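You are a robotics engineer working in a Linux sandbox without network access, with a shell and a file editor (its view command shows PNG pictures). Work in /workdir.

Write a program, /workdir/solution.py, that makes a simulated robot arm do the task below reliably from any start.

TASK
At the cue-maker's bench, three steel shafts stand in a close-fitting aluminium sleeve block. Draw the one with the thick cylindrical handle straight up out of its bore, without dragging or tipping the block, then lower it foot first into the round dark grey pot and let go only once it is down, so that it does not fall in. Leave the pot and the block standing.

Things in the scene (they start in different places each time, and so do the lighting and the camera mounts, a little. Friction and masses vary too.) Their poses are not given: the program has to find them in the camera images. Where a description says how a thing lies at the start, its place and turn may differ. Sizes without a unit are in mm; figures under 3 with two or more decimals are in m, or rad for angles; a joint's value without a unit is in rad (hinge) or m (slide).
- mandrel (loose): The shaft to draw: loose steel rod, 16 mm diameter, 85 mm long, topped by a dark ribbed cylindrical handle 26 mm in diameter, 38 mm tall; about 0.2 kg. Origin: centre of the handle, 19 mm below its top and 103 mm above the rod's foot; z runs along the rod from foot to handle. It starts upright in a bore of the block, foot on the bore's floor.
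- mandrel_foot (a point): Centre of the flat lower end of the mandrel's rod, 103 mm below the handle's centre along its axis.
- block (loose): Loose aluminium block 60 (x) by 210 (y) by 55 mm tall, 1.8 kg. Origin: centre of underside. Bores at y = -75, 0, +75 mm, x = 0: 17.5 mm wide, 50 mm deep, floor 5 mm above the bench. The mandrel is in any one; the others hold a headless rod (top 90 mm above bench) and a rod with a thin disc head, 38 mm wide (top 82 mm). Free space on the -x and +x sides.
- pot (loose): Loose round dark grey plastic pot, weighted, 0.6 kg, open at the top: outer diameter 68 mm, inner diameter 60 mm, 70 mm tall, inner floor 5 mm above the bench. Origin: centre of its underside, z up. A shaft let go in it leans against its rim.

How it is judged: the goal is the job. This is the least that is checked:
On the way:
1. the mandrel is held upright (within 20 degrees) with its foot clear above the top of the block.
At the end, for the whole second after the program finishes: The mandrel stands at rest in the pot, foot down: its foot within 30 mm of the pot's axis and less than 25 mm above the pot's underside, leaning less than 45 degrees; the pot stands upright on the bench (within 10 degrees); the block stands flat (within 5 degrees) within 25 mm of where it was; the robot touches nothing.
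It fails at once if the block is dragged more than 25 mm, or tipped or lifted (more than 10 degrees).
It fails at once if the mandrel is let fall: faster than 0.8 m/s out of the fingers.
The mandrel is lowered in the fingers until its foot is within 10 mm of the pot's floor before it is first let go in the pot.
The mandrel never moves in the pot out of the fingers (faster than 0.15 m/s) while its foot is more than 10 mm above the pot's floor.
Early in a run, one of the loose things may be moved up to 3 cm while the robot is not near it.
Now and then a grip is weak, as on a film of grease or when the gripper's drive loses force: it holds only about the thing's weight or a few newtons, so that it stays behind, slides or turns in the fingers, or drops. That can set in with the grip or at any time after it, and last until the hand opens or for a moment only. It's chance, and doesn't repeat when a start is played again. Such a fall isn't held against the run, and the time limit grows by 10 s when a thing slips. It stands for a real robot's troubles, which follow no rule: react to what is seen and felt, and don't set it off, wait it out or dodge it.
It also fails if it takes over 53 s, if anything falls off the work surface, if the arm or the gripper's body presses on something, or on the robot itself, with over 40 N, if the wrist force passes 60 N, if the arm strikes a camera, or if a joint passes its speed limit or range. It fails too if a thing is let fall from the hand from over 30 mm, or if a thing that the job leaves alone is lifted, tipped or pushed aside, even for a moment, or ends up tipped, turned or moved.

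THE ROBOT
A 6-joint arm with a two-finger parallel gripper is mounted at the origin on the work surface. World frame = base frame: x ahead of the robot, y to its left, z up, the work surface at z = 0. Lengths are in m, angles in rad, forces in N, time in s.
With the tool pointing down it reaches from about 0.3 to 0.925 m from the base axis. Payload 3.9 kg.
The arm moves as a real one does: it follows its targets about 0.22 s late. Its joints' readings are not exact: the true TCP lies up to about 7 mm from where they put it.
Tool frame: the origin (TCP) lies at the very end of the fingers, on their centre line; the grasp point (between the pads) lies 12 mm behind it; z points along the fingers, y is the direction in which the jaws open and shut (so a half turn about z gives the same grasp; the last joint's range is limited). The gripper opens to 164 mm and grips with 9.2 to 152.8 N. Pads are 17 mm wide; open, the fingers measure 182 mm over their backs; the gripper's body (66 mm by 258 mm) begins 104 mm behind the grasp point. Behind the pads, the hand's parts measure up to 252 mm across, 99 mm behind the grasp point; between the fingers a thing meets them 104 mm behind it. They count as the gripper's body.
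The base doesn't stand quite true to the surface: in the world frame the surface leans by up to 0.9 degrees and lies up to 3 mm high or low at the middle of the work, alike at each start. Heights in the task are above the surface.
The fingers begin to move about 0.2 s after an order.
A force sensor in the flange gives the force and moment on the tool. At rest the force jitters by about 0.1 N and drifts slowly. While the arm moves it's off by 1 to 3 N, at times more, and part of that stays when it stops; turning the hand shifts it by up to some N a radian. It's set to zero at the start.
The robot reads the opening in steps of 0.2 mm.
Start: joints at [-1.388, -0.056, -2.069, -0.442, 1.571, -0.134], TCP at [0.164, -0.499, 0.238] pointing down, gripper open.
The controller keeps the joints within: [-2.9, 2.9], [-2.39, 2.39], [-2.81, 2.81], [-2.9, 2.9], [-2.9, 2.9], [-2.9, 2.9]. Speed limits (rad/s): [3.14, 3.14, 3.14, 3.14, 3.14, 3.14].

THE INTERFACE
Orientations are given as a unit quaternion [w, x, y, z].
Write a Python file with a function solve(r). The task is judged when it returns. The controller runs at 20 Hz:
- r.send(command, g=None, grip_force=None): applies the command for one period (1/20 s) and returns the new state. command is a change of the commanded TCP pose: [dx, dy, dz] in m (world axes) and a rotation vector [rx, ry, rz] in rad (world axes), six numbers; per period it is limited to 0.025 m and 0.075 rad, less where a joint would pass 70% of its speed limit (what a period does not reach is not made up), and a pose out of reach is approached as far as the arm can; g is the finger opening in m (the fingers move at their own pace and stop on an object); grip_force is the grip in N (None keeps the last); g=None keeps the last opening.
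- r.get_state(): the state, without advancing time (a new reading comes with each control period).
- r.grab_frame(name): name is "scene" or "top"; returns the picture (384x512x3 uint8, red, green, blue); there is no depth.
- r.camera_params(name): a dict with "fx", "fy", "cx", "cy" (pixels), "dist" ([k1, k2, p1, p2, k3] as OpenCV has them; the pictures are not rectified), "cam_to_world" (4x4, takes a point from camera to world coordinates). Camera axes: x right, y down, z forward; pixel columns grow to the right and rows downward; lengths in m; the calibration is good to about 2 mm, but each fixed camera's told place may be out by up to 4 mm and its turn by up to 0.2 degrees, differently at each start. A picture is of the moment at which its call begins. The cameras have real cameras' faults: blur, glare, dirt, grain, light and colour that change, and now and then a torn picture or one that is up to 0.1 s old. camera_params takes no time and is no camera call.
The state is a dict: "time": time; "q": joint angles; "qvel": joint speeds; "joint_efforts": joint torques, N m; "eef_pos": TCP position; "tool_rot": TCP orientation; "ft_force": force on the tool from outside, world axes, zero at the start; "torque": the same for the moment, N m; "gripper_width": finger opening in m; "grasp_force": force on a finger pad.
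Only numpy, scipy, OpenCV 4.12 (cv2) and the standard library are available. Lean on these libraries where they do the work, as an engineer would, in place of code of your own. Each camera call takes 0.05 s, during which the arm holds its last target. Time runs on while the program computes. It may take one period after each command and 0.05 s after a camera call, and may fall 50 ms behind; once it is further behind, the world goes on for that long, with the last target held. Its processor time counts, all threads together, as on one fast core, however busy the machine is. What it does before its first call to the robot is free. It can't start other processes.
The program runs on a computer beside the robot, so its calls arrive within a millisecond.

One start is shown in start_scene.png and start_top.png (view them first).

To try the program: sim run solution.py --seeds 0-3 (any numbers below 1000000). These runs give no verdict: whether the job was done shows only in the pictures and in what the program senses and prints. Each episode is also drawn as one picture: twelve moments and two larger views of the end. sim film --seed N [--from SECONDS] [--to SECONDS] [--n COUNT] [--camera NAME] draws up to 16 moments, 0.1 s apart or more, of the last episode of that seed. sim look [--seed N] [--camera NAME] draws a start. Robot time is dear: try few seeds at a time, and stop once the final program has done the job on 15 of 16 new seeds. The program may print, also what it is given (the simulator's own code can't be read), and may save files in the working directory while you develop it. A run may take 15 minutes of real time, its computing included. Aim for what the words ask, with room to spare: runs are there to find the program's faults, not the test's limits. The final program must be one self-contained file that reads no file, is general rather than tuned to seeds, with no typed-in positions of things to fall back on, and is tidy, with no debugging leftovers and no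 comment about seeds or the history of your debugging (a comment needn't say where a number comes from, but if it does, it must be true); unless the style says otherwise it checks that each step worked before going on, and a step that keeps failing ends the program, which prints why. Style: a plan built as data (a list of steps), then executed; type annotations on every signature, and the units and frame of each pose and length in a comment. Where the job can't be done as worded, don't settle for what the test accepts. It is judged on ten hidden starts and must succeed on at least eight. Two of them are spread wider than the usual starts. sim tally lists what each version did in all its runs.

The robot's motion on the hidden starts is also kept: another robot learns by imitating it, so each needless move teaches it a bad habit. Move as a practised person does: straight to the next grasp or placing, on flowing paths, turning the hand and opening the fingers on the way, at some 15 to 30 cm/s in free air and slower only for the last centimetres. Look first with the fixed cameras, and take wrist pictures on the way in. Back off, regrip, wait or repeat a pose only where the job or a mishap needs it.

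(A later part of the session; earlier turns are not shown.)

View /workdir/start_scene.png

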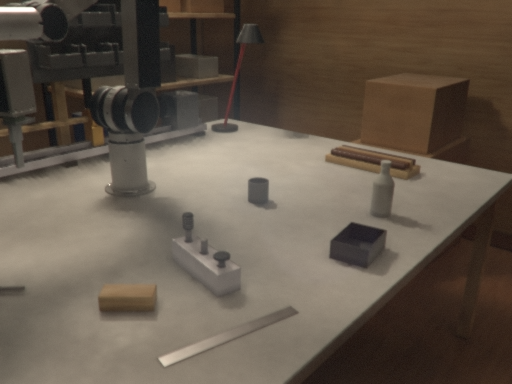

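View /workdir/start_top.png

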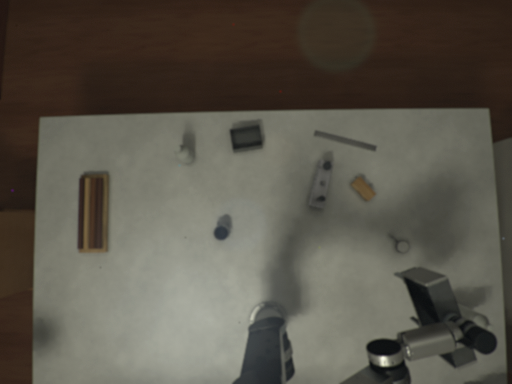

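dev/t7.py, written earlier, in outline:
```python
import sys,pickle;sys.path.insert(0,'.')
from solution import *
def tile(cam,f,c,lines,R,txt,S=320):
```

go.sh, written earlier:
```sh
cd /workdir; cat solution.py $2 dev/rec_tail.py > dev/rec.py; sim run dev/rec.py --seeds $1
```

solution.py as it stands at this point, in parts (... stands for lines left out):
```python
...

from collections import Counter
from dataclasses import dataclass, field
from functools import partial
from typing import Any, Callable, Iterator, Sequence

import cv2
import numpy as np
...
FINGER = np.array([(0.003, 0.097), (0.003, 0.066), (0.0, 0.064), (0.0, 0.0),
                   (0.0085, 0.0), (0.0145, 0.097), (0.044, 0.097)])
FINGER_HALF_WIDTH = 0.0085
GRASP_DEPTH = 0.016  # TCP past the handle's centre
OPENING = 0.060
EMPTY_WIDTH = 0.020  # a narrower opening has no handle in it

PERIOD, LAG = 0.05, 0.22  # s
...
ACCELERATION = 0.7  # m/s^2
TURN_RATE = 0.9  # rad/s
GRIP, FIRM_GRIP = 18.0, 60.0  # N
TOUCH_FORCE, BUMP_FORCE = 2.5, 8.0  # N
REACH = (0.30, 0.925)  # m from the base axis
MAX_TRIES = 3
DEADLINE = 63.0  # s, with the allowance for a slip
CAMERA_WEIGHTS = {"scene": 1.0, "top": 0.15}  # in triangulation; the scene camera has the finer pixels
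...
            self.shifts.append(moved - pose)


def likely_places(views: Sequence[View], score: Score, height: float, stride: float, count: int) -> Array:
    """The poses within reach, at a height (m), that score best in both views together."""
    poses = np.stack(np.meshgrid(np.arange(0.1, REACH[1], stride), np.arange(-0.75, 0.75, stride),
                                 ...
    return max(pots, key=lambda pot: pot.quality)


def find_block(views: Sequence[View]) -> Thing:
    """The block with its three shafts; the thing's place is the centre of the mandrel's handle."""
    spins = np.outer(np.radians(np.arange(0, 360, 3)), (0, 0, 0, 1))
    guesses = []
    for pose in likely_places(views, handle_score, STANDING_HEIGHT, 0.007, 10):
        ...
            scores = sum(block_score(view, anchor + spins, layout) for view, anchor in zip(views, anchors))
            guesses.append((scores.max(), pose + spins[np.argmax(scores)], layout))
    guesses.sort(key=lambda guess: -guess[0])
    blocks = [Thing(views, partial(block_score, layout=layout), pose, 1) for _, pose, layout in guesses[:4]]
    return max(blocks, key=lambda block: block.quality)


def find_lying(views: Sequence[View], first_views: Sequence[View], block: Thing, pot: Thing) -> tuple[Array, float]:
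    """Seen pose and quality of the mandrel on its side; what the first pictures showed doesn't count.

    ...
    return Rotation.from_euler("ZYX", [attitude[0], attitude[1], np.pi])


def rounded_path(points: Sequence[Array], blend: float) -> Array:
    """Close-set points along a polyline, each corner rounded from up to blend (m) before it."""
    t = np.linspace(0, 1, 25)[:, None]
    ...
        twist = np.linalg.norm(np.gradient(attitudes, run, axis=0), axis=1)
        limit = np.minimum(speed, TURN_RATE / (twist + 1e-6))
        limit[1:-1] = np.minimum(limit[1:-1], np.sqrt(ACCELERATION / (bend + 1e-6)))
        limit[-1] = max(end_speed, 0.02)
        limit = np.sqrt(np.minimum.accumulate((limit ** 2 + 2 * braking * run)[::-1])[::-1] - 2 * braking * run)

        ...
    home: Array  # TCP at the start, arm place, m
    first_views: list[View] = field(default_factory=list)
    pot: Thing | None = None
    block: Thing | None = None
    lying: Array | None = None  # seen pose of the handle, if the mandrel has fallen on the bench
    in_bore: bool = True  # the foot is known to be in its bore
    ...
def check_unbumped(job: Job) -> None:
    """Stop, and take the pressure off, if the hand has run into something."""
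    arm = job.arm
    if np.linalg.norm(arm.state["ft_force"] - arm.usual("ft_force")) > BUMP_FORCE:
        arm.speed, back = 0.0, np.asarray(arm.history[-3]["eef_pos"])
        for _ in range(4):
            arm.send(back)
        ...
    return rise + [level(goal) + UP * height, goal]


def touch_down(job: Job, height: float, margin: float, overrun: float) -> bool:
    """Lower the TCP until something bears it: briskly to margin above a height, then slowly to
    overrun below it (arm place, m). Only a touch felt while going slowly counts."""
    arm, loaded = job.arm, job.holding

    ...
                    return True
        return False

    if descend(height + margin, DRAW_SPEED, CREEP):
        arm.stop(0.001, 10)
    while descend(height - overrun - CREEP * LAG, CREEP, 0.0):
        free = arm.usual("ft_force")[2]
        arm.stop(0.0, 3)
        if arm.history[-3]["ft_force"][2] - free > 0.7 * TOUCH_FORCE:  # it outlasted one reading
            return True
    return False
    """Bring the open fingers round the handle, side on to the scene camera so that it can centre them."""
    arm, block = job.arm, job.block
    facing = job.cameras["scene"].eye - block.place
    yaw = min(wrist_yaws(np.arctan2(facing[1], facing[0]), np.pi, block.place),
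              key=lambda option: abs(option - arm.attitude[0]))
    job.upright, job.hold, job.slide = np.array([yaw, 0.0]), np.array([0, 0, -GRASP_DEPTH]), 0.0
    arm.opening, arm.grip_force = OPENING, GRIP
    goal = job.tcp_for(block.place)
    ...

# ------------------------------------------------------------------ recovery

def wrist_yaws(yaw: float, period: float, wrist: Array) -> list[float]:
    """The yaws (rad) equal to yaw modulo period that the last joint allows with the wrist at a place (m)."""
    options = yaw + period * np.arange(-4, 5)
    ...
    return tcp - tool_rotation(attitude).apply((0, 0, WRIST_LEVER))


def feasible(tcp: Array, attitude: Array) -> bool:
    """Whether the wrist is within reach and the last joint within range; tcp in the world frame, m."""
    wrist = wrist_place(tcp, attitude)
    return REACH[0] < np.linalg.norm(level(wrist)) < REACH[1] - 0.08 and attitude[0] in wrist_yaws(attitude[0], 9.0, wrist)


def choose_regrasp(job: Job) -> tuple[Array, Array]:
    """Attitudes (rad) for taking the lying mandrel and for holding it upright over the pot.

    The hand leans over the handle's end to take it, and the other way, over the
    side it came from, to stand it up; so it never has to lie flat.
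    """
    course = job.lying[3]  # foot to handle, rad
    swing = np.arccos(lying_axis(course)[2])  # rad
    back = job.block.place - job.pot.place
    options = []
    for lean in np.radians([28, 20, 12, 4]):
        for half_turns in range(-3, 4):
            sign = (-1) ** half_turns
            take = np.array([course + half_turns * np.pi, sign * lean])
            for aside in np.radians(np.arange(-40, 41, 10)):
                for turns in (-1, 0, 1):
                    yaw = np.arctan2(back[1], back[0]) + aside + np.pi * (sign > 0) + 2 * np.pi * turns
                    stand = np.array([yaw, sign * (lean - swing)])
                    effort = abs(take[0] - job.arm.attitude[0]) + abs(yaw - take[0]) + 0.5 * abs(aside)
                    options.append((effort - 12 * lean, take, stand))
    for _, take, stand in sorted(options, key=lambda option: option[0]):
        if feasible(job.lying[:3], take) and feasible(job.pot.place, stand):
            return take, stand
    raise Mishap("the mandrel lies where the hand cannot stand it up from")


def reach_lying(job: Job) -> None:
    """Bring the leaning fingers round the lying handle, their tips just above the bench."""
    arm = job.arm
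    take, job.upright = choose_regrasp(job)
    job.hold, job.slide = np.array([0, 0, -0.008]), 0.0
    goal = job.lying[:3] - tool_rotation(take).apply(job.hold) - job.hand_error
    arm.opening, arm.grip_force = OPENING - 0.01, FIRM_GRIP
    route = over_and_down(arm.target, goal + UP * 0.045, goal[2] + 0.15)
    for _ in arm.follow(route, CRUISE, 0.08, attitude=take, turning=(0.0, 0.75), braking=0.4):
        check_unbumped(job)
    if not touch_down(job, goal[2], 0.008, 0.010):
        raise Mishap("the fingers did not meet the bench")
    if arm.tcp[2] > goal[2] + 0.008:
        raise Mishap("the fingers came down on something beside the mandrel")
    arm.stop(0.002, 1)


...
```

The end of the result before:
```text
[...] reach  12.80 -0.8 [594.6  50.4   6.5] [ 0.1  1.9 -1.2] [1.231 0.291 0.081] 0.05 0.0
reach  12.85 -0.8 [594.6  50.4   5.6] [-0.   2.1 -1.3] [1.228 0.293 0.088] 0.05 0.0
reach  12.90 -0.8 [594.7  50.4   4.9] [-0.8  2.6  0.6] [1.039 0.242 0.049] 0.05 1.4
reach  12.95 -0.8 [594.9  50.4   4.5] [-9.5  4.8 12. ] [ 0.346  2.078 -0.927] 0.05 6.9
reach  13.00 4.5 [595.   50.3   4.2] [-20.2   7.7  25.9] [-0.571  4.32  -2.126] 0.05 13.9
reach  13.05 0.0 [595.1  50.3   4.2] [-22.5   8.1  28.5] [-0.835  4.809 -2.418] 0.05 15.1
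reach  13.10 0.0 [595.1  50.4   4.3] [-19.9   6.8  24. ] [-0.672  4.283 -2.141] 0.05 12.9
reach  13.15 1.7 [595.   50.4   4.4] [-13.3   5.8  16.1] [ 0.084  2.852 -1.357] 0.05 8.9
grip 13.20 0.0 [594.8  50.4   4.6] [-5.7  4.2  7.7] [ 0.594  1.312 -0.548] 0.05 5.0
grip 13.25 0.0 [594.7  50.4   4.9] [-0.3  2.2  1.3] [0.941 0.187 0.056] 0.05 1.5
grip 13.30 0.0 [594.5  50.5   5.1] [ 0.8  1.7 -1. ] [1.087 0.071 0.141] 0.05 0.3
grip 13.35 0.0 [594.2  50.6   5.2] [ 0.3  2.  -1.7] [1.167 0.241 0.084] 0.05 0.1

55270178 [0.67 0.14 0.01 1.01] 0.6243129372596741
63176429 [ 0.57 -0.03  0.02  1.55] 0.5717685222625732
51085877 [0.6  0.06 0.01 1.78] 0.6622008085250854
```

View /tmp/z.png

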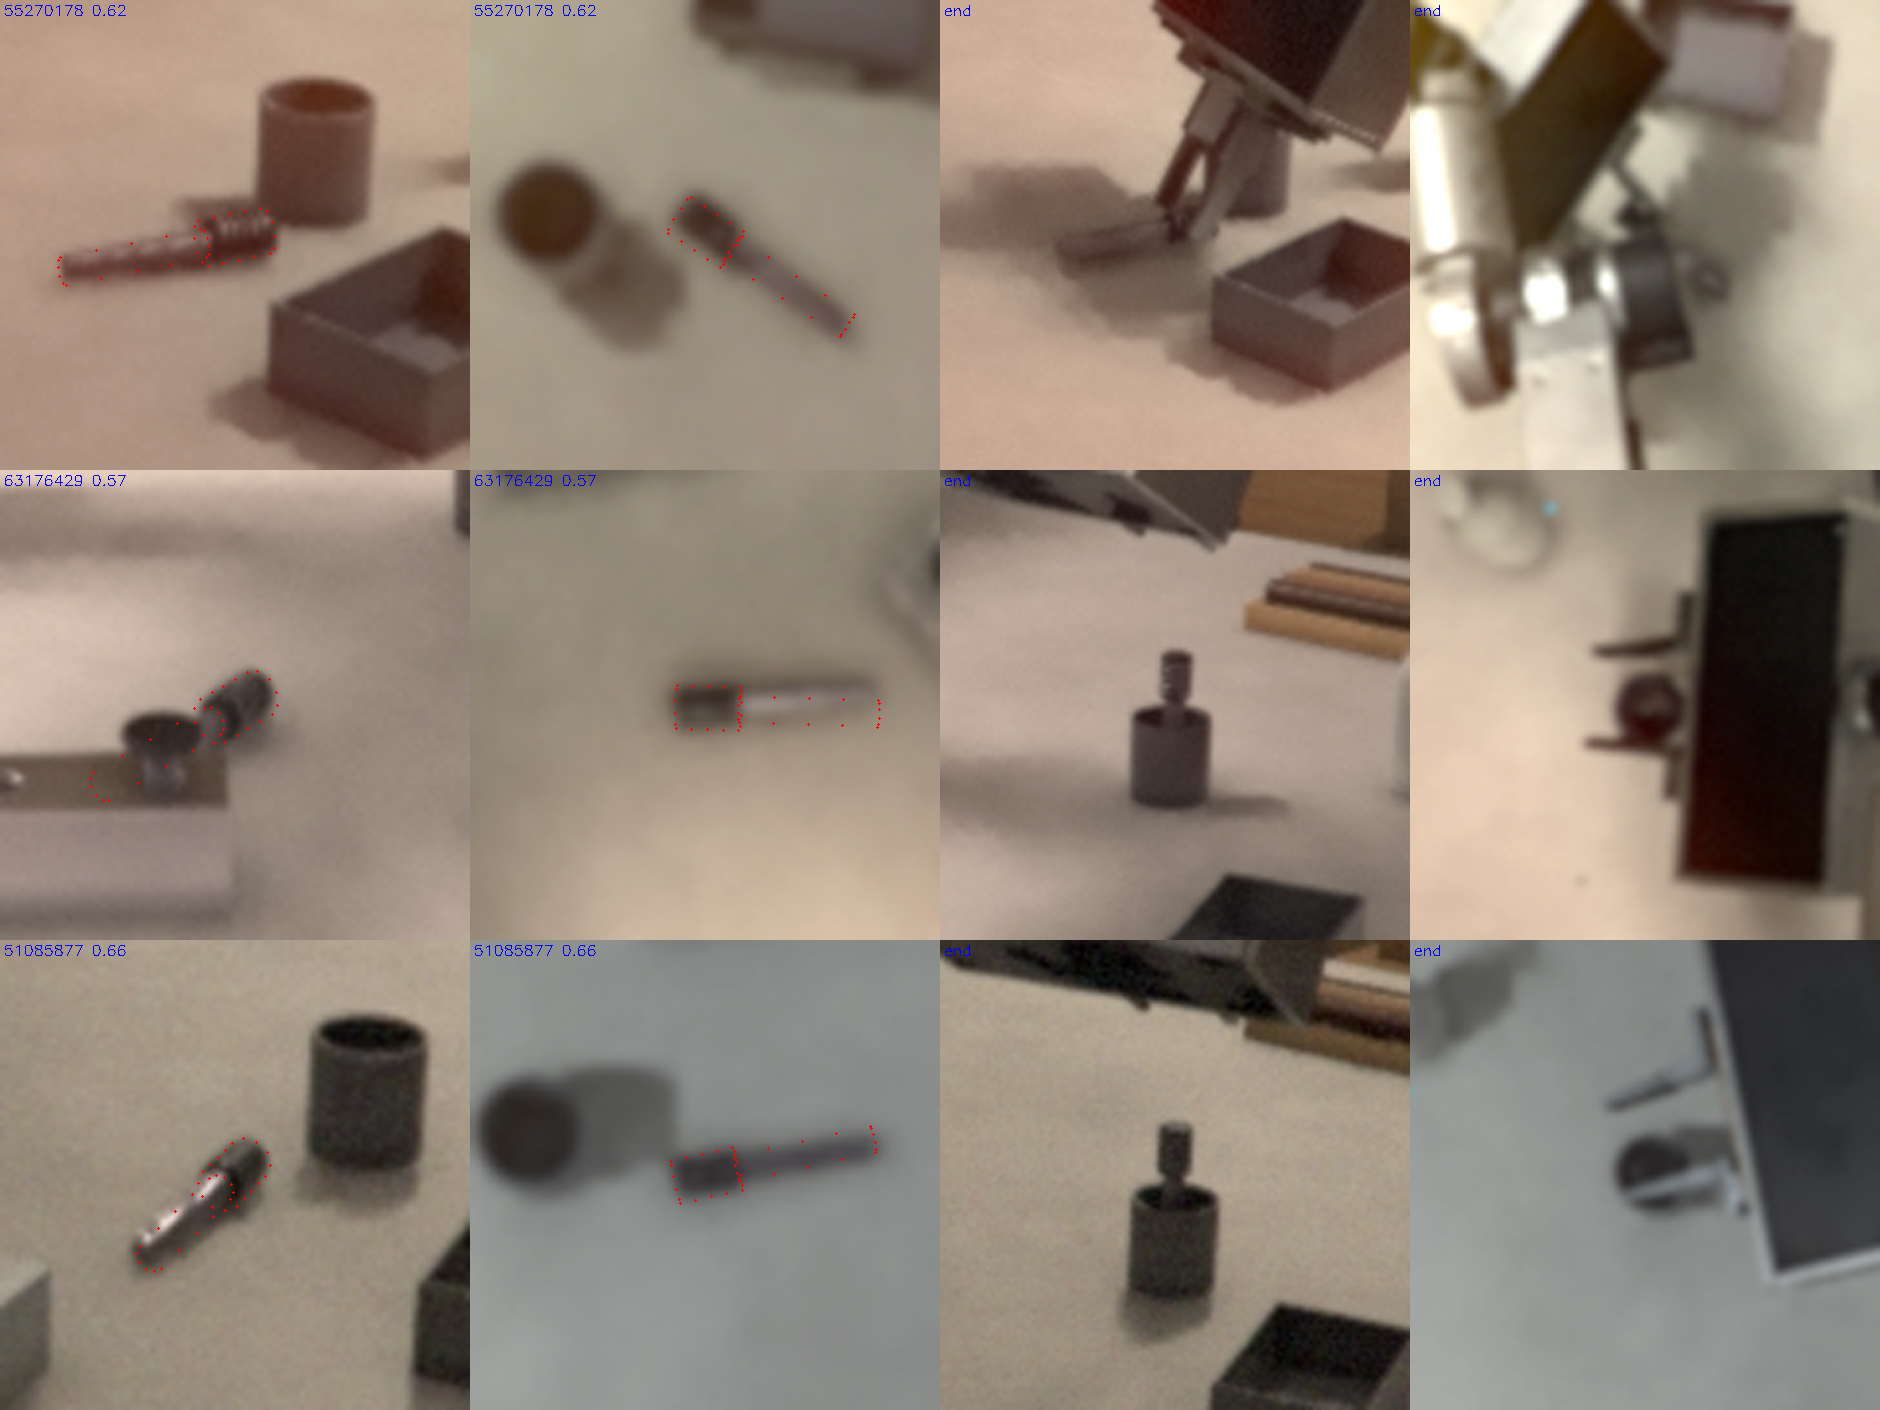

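```bash
cd /workdir; cat > dev/ed.py <<'E'
s=open('/workdir/solution.py').read()
def between(a,b,new):
    global s
    i=s.index(a);j=s.index(b,i);s=s[:i]+new+s[j:]
def rep(a,b):
    global s
    assert s.count(a)==1,(a,s.count(a))
    s=s.replace(a,b)
def save(): open('/workdir/solution.py','w').write(s)
E
python3 - <<'E'
import sys;sys.path.insert(0,'dev')
from ed import *
rep('''def likely_places(''','''class Block(Thing):
    """The block with its three shafts; its place is the centre of the standing mandrel's handle."""

    def __init__(self, views: Sequence[View], pose: Array, layout: tuple[int, int, int]) -> None:
        super().__init__(views, partial(block_score, layout=layout), pose, turns=1)
        self.layout = layout

    def distance(self, points: Array) -> Array:
        """How far seen points (m) are from a box round the block and the other two shafts, m."""
        along = heading(self.fits["top"][0][3] + self.shift[3])
        base = self.place - UP * STANDING_HEIGHT + along * BORE_PITCH * self.layout[2]
        local = (points - base) @ np.array([np.cross(along, UP), along, UP]).T
        return np.max(np.abs(local) - (BLOCK_SIZE[0] / 2, BLOCK_SIZE[1] / 2, PLAIN_ROD_TOP), axis=-1)


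def likely_places(''')
rep('''def find_block(views: Sequence[View]) -> Thing:
    """The block with its three shafts; the thing's place is the centre of the mandrel's handle."""
''','''def find_block(views: Sequence[View]) -> Block:
    """Try every heading and order of shafts about each likely handle, and refine the best."""
''')
rep("Thing(views, partial(block_score, layout=layout), pose, 1) for","Block(views, pose, layout) for")
rep("    block: Thing | None = None","    block: Block | None = None")
rep("block: Thing, pot: Thing) -> tuple[Array, float]:","block: Block,\n               pot: Thing) -> tuple[Array, float]:")
rep('''    if np.linalg.norm(arm.state["ft_force"] - arm.usual("ft_force")) > BUMP_FORCE:
''','''    if np.linalg.norm(arm.state["ft_force"]) - np.linalg.norm(arm.usual("ft_force")) > BUMP_FORCE:
''')
rep("TOUCH_FORCE, BUMP_FORCE = 2.5, 8.0","TOUCH_FORCE, BUMP_FORCE = 2.5, 7.0")
rep("margin: float, overrun: float) -> bool:","margin: float, overrun: float, creep: float = CREEP) -> bool:")
rep("""briskly to margin above a height, then slowly to
    overrun below it (arm place, m). Only a touch felt while going slowly counts.""","""briskly to margin above a height, then at creep (m/s)
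    to overrun below it (arm place, m). Only a touch felt while creeping counts.""")
rep("descend(height + margin, DRAW_SPEED, CREEP)","descend(height + margin, DRAW_SPEED, creep)")
rep("descend(height - overrun - CREEP * LAG, CREEP, 0.0)","descend(height - overrun - creep * LAG, creep, 0.0)")
rep("        arm.stop(0.0, 3)\n","        arm.stop(0.0005, 3)\n")
rep("limit[-1] = max(end_speed, 0.02)","limit[-1] = end_speed or min(speed, 0.02)")
between("def feasible","def choose_regrasp",'''def feasible(tcp: Array, attitude: Array) -> bool:
    """Whether the wrist is within reach and the last joint within range; tcp in the world frame, m."""
    wrist = tcp - tool_rotation(attitude).apply((0, 0, WRIST_LEVER))
    return (REACH[0] < np.linalg.norm(level(wrist)) < REACH[1] - 0.08
            and abs(last_joint(attitude[0], wrist)) < LAST_JOINT_RANGE)


def clearance(job: Job, tcp: Array, attitude: Array) -> float:
    """Least distance (m) of the fingers and the body's front from the pot and the block; tcp is seen, m."""
    finger = [(x * (FINGER_HALF_WIDTH + 0.05 * back), side * (LYING_OPENING / 2 + out), -back)
              for out, back in polyline(FINGER, [3, 1, 6, 1, 9, 2]) for side in (1, -1) for x in (1, -1)]
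    body = [(x * BODY_SIZE[0] / 2, y * BODY_SIZE[1], -BODY_START) for y in np.linspace(-0.5, 0.5, 11) for x in (1, -1)]
    points = tcp + tool_rotation(attitude).apply(finger + body)
    from_pot = points - job.pot.place
    to_pot = np.maximum(np.linalg.norm(level(from_pot), axis=1) - POT_RADIUS, from_pot[:, 2] - POT_HEIGHT)
    return float(min(to_pot.min(), job.block.distance(points).min()))


''')
between("def wrist_yaws","def feasible","")
rep('''def rounded_path(''','''def last_joint(yaw: float, wrist: Array) -> float:
    """Roughly the last joint's angle (rad) for a tool yaw (rad) with the wrist at a place (world, m)."""
    return np.arctan2(wrist[1], wrist[0]) - 0.15 - yaw


def rounded_path(''')
rep('''    yaw = min(wrist_yaws(np.arctan2(facing[1], facing[0]), np.pi, block.place),
              key=lambda option: abs(option - arm.attitude[0]))
''','''    yaws = [yaw for yaw in np.arctan2(facing[1], facing[0]) + np.pi * np.arange(-2, 3)
            if all(abs(last_joint(yaw, thing.place)) < LAST_JOINT_RANGE for thing in (block, job.pot))]
    yaw = min(yaws, key=lambda option: abs(option - arm.attitude[0]))
''')
rep("MAX_TRIES = 3","LAST_JOINT_RANGE = 2.4  # rad, well short of its limit\nMAX_TRIES = 3")
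rep("OPENING = 0.060\n","OPENING, LYING_OPENING = 0.060, 0.046\n")
between("    options = []\n    for lean","def reach_lying",'''    options = []
    for lean, half_turns in product(np.radians([28, 20, 12]), range(-3, 4)):
        sign = (-1) ** half_turns
        take = np.array([course + half_turns * np.pi, sign * lean])
        if not feasible(job.lying[:3], take):
            continue
        cramped = max(0.0, 0.008 - clearance(job, job.lying[:3] - UP * LYING_DEPTH, take))  # m
        for aside, turns in product(np.radians(np.arange(-40, 41, 10)), (-1, 0, 1)):
            yaw = np.arctan2(back[1], back[0]) + aside + np.pi * (sign > 0) + 2 * np.pi * turns
            stand = np.array([yaw, sign * (lean - swing)])
            effort = abs(take[0] - job.arm.attitude[0]) + abs(yaw - take[0]) + 0.5 * abs(aside)
            if feasible(job.pot.place, stand):
                options.append((effort - 12 * lean + 2000 * cramped, take, stand))
    if not options:
        raise Mishap("the mandrel lies where the hand cannot stand it up from")
    return min(options, key=lambda option: option[0])[1:]


''')
rep("from functools import partial\n","from functools import partial\nfrom itertools import product\n")
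rep("GRASP_DEPTH = 0.016  # TCP past the handle's centre","GRASP_DEPTH, LYING_DEPTH = 0.016, 0.007  # TCP past the handle's centre")
rep("np.array([0, 0, -0.008]), 0.0","np.array([0, 0, -LYING_DEPTH]), 0.0")
rep("OPENING - 0.01, FIRM_GRIP","LYING_OPENING, FIRM_GRIP")
rep("touch_down(job, goal[2], 0.008, 0.010)","touch_down(job, goal[2], 0.005, 0.010, CREEP / 2)")
rep("arm.stop(0.002, 1)","arm.stop(0.0015, 1)")
save()
E
bash dev/go.sh 3 dev/hook_drop.py | grep -v scene; bash dev/go.sh 6-11
```

```text
seed 3: stopped at 18.94 s: the arm or the gripper's body pressed on something with over 40 N (arm forearm on table_c0) (18.94 s, 0.77 s of it while the program computed)
  peaks (forces smoothed over 0.04 s; joint_speed as a share of its limit): {'wrist_N': 14.83, 'joint_speed': 0.59}
  printed:
    0.63 look pot [641.7 227.2   1.5] 0.78 block [ 505.5 -135.9  103.4] 0.66
     3.88 reach for the handle tcp [ 502.7 -137.7   95.6] w 60.0 dF [2.3 2.4 2.7] side 0.6 err [3.6 1.6 0.8] shift [0. 0. 0. 0.]
     4.43 grip                 tcp [ 502.1 -138.1   87.5] w 25.5 dF [0.6 0.7 1.6] side 0.1
     5.23 draw                 tcp [ 501.7 -137.9  148.5] w 25.5 dF [2.1 1.5 6. ] side 2.0
     6.68 carry to the pot     tcp [611.  105.8 214. ] w 31.0 dF [2.5 4.5 3.2] side 0.8
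    6.7 s: 'carry to the pot' failed: the mandrel slipped out of the fingers.
     7.13 open the hand        tcp [633.6 159.4 224.4] w 38.4 dF [1.7 2.8 1.5] side 0.9
          lying [673.8 133.7  13.3  53. ] 0.61
          lying [673.8 133.7  13.3  53. ] 0.61
     9.82 search               tcp [ 395.6 -174.4  238.7] w 60.0 dF [2.7 3.  1.7] side 0.5 bore False pot False lying [673.8 133.7  13.3  53. ]
    14.67 reach for the lying mandrel tcp [669.5 130.5   3.6] w 45.9 dF [ 9.6  3.  13.9] side 7.2
    15.12 grip                 tcp [668.7 130.4   4.7] w 25.1 dF [4.3 0.7 8. ] side 4.5
    16.62 lift                 tcp [669.4 130.9 212.1] w 25.1 dF [2.6 1.2 3.9] side 4.5
    18.47 carry to the pot     tcp [667.8 223.8 195.8] w 25.1 dF [2.7 3.  3.5] side 7.9
seed 3 drawn, picture: /workdir/pics/film_15_3.png
1 run
seed 6: ran (11.85 s, 0.15 s of it while the program computed)
  peaks (forces smoothed over 0.04 s; joint_speed as a share of its limit): {'wrist_N': 12.24, 'joint_speed': 0.17}
  printed:
    0.45 look pot [511.2 335.9   2.2] 0.85 block [ 510.1 -244.7  104. ] 0.61
     3.50 reach for the handle tcp [ 506.8 -247.6   92.4] w 60.0 dF [4.3 2.4 2.4] side 0.7 err [3.9 2.9 4. ] shift [0. 0. 0. 0.]
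          {'scene': [[2.0, 4.1, 2.9], [2.2, 4.3, 2.8], [1.8, 4.3, 3.2]], 'top': [[4.8, 2.5, -0.5], [4.6, 2.4, -0.4], [1.5, 4.8, -1.0]]}
     4.05 grip                 tcp [ 506.4 -248.    84.8] w 25.5 dF [0.5 0.6 1.1] side 0.1
     4.85 draw                 tcp [ 506.2 -248.   146.1] w 25.5 dF [1.4 1.6 4.3] side 2.0
     7.60 carry to the pot     tcp [530.8 323.6 182. ] w 25.5 dF [1.7 4.2 2.6] side 0.8
     9.30 lower into the pot   tcp [531.8 331.5  90. ] w 25.5 dF [ 3.4  3.2 16. ] side 3.7 floor err -0.2 slide 0.0 potshift [23.1 -1.7  0.   0. ]
     9.60 let go               tcp [529.9 330.6  89.8] w 34.9 dF [1.7 1.1 7.5] side 1.3
    10.45 withdraw             tcp [530.9 331.1 163.6] w 60.0 dF [1.  1.2 2.8] side 0.2
    Done: the mandrel is in the pot.
    tag 61382999
seed 7: ran (11.99 s, 0.14 s of it while the program computed)
  peaks (forces smoothed over 0.04 s; joint_speed as a share of its limit): {'wrist_N': 17.44, 'joint_speed': 0.21}
  printed:
    0.44 look pot [408.7 288.9   4.9] 0.84 block [ 595.8 -193.   108.9] 0.70
     3.79 reach for the handle tcp [ 592.4 -197.4   98.1] w 60.0 dF [3.9 3.2 2.9] side 0.6 err [3.8 4.4 4.1] shift [0. 0. 0. 0.]
          {'scene': [[3.2, 5.0, 3.7], [3.2, 5.1, 3.7], [2.7, 5.9, 5.7]], 'top': [[4.5, 3.3, 0.0], [4.1, 4.1, -0.2]]}
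     4.34 grip                 tcp [ 592.2 -197.9   89.6] w 25.5 dF [0.9 0.8 1.4] side 0.3
     5.14 draw                 tcp [ 592.3 -197.9  151.4] w 25.5 dF [2.2 1.2 6. ] side 2.3
     7.69 carry to the pot     tcp [394.3 272.1 181.3] w 25.5 dF [2.4 3.8 2.3] side 0.9
     9.44 lower into the pot   tcp [393.1 277.7  91.9] w 25.5 dF [ 4.4  3.8 21.7] side 5.5 floor err -0.9 slide 0.0 potshift [-13.6  -7.2   0.    0. ]
     9.74 let go               tcp [390.7 276.5  91.7] w 34.9 dF [1.6 1.4 9.3] side 1.6
    10.59 withdraw             tcp [392.1 277.2 165.7] w 60.0 dF [0.8 1.1 3. ] side 0.1
    Done: the mandrel is in the pot.
    tag 40080152
seed 8: ran (10.84 s, 0.14 s of it while the program computed)
  peaks (forces smoothed over 0.04 s; joint_speed as a share of its limit): {'wrist_N': 10.98, 'joint_speed': 0.19}
  printed:
    0.44 look pot [536.7 185.8  -5.8] 0.82 block [ 440.6 -152.5  100.6] 0.65
     3.54 reach for the handle tcp [ 434.7 -154.4   93.6] w 60.0 dF [4.6 2.5 1.9] side 0.6 err [ 7.1  2.8 -0.8] shift [0. 0. 0. 0.]
          {'scene': [[4.1, 3.8, -1.9], [5.3, 5.7, -0.6], [5.7, 4.7, -3.1]], 'top': [[5.7, 1.4, -0.4], [2.8, -2.2, 0.2], [7.5, 5.4, -1.1]]}
     4.09 grip                 tcp [ 433.9 -155.4   85.9] w 25.5 dF [0.5 0.7 1.1] side 0.1
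     4.89 draw                 tcp [ 433.5 -155.2  146.8] w 25.5 dF [1.7 1.5 5.5] side 1.9
     6.84 carry to the pot     tcp [543.3 178.5 178.3] w 25.5 dF [2.2 4.5 1.6] side 0.8
     8.34 lower into the pot   tcp [546.  186.   89.8] w 25.5 dF [ 3.1  2.6 14.7] side 3.6 floor err 2.8 slide 0.0 potshift [15.   3.2  0.   0. ]
     8.64 let go               tcp [544.  185.6  89.7] w 34.9 dF [1.8 1.4 7.2] side 1.2
     9.44 withdraw             tcp [545.2 185.9 155.2] w 60.0 dF [0.9 1.  2.8] side 0.1
    Done: the mandrel is in the pot.
    tag 83687120
seed 9: ran (11.46 s, 0.16 s of it while the program computed)
  peaks (forces smoothed over 0.04 s; joint_speed as a share of its limit): {'wrist_N': 9.11, 'joint_speed': 0.18}
  printed:
    0.46 look pot [521.6 211.9   5.9] 0.83 block [ 550.  -104.   109.6] 0.65
     3.91 reach for the handle tcp [ 546.7 -105.4   94.2] w 60.0 dF [2.6 3.6 3.3] side 0.6 err [4.5 1.1 7.5] shift [0. 0. 0. 0.]
          {'scene': [[1.0, 3.5, 5.0], [-0.0, 5.0, 9.3], [0.9, 4.0, 5.5]], 'top': [[8.8, 4.2, 0.3], [8.1, 2.7, 0.4]]}
     4.46 grip                 tcp [ 545.9 -105.6   86.3] w 25.5 dF [0.4 0.5 1.6] side 0.1
     5.26 draw                 tcp [ 545.6 -105.5  147.4] w 25.5 dF [2.4 1.5 5.5] side 2.1
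     7.11 carry to the pot     tcp [537.1 212.5 179.9] w 25.5 dF [1.7 4.5 2.4] side 1.1
     8.86 lower into the pot   tcp [537.3 218.6  89. ] w 25.5 dF [ 2.9  1.3 12.9] side 2.5 floor err -1.4 slide 0.0 potshift [18.9  7.8  0.   0. ]
     9.16 let go               tcp [535.5 218.1  88.9] w 34.9 dF [0.9 1.2 6.5] side 1.4
    10.06 withdraw             tcp [536.5 218.4 168.4] w 60.0 dF [1.4 1.3 3.3] side 0.1
    Done: the mandrel is in the pot.
    tag 57899497
seed 10: ran (10.93 s, 0.13 s of it while the program computed)
  peaks (forces smoothed over 0.04 s; joint_speed as a share of its limit): {'wrist_N': 9.31, 'joint_speed': 0.18}
  printed:
    0.43 look pot [522.7 132.7   0.4] 0.85 block [ 489.7 -210.3  104.1] 0.70
     3.43 reach for the handle tcp [ 484.9 -214.5   93.8] w 60.0 dF [2.7 1.9 2.5] side 0.7 err [5.7 5.6 2.2] shift [0. 0. 0. 0.]
          {'scene': [[2.8, 5.2, 3.3], [4.8, 6.4, 1.6], [4.6, 6.3, 1.6]], 'top': [[7.5, 4.2, -0.8], [5.6, 7.4, -1.4]]}
     3.98 grip                 tcp [ 484.3 -216.1   86.4] w 25.5 dF [0.5 0.6 1.8] side 0.1
     4.78 draw                 tcp [ 484.  -215.9  147.4] w 25.5 dF [2.1 0.9 5.5] side 2.1
     6.68 carry to the pot     tcp [523.3 100.3 181.5] w 25.5 dF [1.4 4.7 1.8] side 0.9
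     8.38 lower into the pot   tcp [524.5 107.5  89.5] w 25.5 dF [ 2.5  1.3 12.6] side 2.4 floor err -0.7 slide 0.0 potshift [  6.2 -19.2   0.    0. ]
     8.68 let go               tcp [522.5 107.4  89.4] w 34.9 dF [1.3 0.9 6.4] side 1.2
     9.53 withdraw             tcp [523.8 107.5 162.1] w 60.0 dF [0.9 1.3 2.3] side 0.2
    Done: the mandrel is in the pot.
    tag 50882413
seed 11: ran (12.73 s, 0.18 s of it while the program computed)
  peaks (forces smoothed over 0.04 s; joint_speed as a share of its limit): {'wrist_N': 11.76, 'joint_speed': 0.18}
  printed:
    0.48 look pot [469.2 301.6   0.6] 0.81 block [ 530.4 -316.6  106.9] 0.54
     3.38 reach for the handle tcp [ 530.3 -318.8   97.6] w 60.0 dF [3.7 2.3 2.7] side 0.6 err [0.6 1.6 2.2] shift [0. 0. 0. 0.]
          {'scene': [[0.6, 1.5, 1.0], [-1.1, 2.0, 4.4], [-0.4, 1.1, 2.0]], 'top': [[3.1, 4.2, -1.0], [3.9, 3.6, -0.7]]}
     3.93 grip                 tcp [ 530.1 -318.7   89.2] w 25.5 dF [0.7 0.5 1.2] side 0.3
     4.73 draw                 tcp [ 530.  -318.9  151. ] w 25.5 dF [1.4 2.  6.2] side 2.1
     7.73 carry to the pot     tcp [464.9 314.7 198.4] w 25.5 dF [2.4 4.5 3.2] side 0.8
    10.23 lower into the pot   tcp [464.6 321.8  94.2] w 25.5 dF [ 2.7  2.6 15.5] side 3.5 floor err -13.2 slide 17.0 potshift [-5.4 21.5  0.   0. ]
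    10.53 let go               tcp [462.7 320.8  94. ] w 34.9 dF [1.4 1.6 8.2] side 1.3
    11.33 withdraw             tcp [463.8 321.4 160.8] w 60.0 dF [1.  0.6 2.8] side 0.1
    Done: the mandrel is in the pot.
    tag 51156051
seed 6 drawn, picture: /workdir/pics/film_21_6.png
seed 7 drawn, picture: /workdir/pics/film_21_7.png
seed 8 drawn, picture: /workdir/pics/film_21_8.png
seed 9 drawn, picture: /workdir/pics/film_21_9.png
seed 10 drawn, picture: /workdir/pics/film_21_10.png
seed 11 drawn, picture: /workdir/pics/film_21_11.png
6 run
```

View /workdir/pics/film_15_3.png

```bash
cd /workdir; cat > dev/t9.py <<'E'
import sys,pickle,glob;sys.path.insert(0,'.');sys.path.insert(0,'dev')
from t7 import *
import types
T=[];E=[]
for fn in sorted(glob.glob('dev/log/[0-9]*.pkl')):
    log,frames,params=pickle.load(open(fn,'rb'))
    cams={c:Camera(c,params[c]) for c in params}
    for st,c,s,f in frames:
        if c=='scene' and st in('draw','carry to the pot') and s['time']<9.5 and 0.02<s['gripper_width']<.027:
            v=View(cams[c],[f]);e=Rotation.from_quat(s['tool_rot'],scalar_first=True).as_euler('ZYX')
            job=types.SimpleNamespace(arm=types.SimpleNamespace(tcp=s['eef_pos'],attitude=e[:2],width=s['gripper_width']))
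            tcp=see_hand(job,v)
            if tcp is None: print(fn,st,'none');continue
            sl=np.arange(-.004,.038,.001);sc=mandrel_score(v,tcp+np.outer(GRASP_DEPTH-sl,UP),UP);k=np.argmax(sc)
            print(fn[8:],st[:5],(tcp-s['eef_pos'])*1e3,'best %.0f %.2f near0 %.2f far %.2f'%(sl[k]*1e3,sc[k],sc[:9].max(),sc[14:].max()))
            T.append(tile(cams[c],f,tcp-UP*.01,mand(cams[c],tcp+UP*(GRASP_DEPTH-sl[k]),UP),40,'%s %.0f'%(fn[8:12],sl[k]*1e3),240))
T=T[-40:];T+=[T[0]*0]*(-len(T)%8)
cv2.imwrite('/tmp/z.png',np.vstack([np.hstack(T[i:i+8]) for i in range(0,len(T),8)])[...,::-1])
E
python3 dev/t9.py
```

View /tmp/z.png

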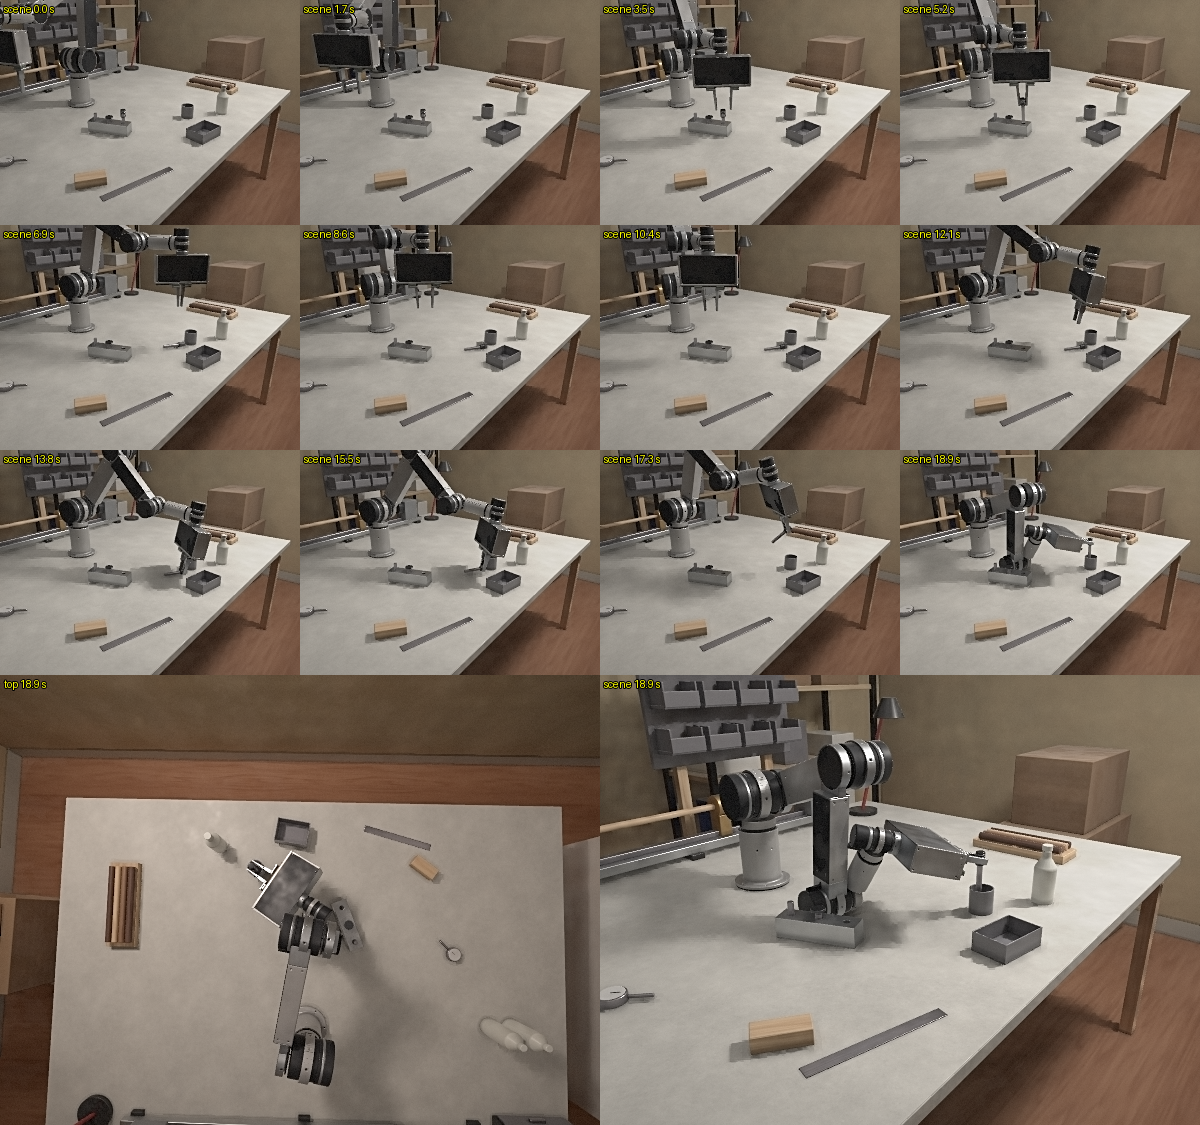

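```text
40080152.pkl draw [2.59 3.75 2.23] best 5 0.37 near0 0.37 far 0.31
dev/log/40080152.pkl carry to the pot none
50321433.pkl draw [3.61 4.09 2.89] best 2 0.40 near0 0.40 far 0.33
50321433.pkl carry [  3.99  -1.66 -13.73] best -4 0.45 near0 0.45 far 0.42
50882413.pkl draw [3.73 5.6  2.02] best 8 0.45 near0 0.43 far 0.44
50882413.pkl carry [5.01 5.6  2.57] best 5 0.53 near0 0.53 far 0.50
51085877.pkl draw [0.79 2.77 3.21] best 2 0.49 near0 0.49 far 0.39
51156051.pkl draw [-1.33  0.21  2.4 ] best 3 0.38 near0 0.38 far 0.28
51156051.pkl carry [-6.21 -0.03 13.41] best 17 0.64 near0 0.35 far 0.64
54029293.pkl draw [2.87 4.93 2.83] best 2 0.41 near0 0.41 far 0.24
54029293.pkl carry [ 3.63  2.31 -1.31] best -3 0.48 near0 0.48 far 0.34
55270178.pkl draw [1.69 2.08 0.61] best 0 0.45 near0 0.45 far 0.23
56480974.pkl draw [0.01 5.48 7.81] best 1 0.46 near0 0.46 far 0.36
56480974.pkl carry [1.51 4.24 9.2 ] best 3 0.53 near0 0.53 far 0.45
57899497.pkl draw [1.32 4.14 5.12] best 4 0.46 near0 0.46 far 0.33
57899497.pkl carry [0.24 1.37 3.23] best -1 0.54 near0 0.54 far 0.44
61382999.pkl draw [1.51 3.41 2.41] best -2 0.54 near0 0.54 far 0.25
dev/log/61382999.pkl carry to the pot none
63176429.pkl draw [-0.26  4.27  6.62] best 2 0.58 near0 0.58 far 0.45
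83687120.pkl draw [ 5.69  5.06 -2.5 ] best 5 0.42 near0 0.41 far 0.21
83687120.pkl carry [-0.61 -1.81 -3.49] best 1 0.54 near0 0.54 far 0.32
```

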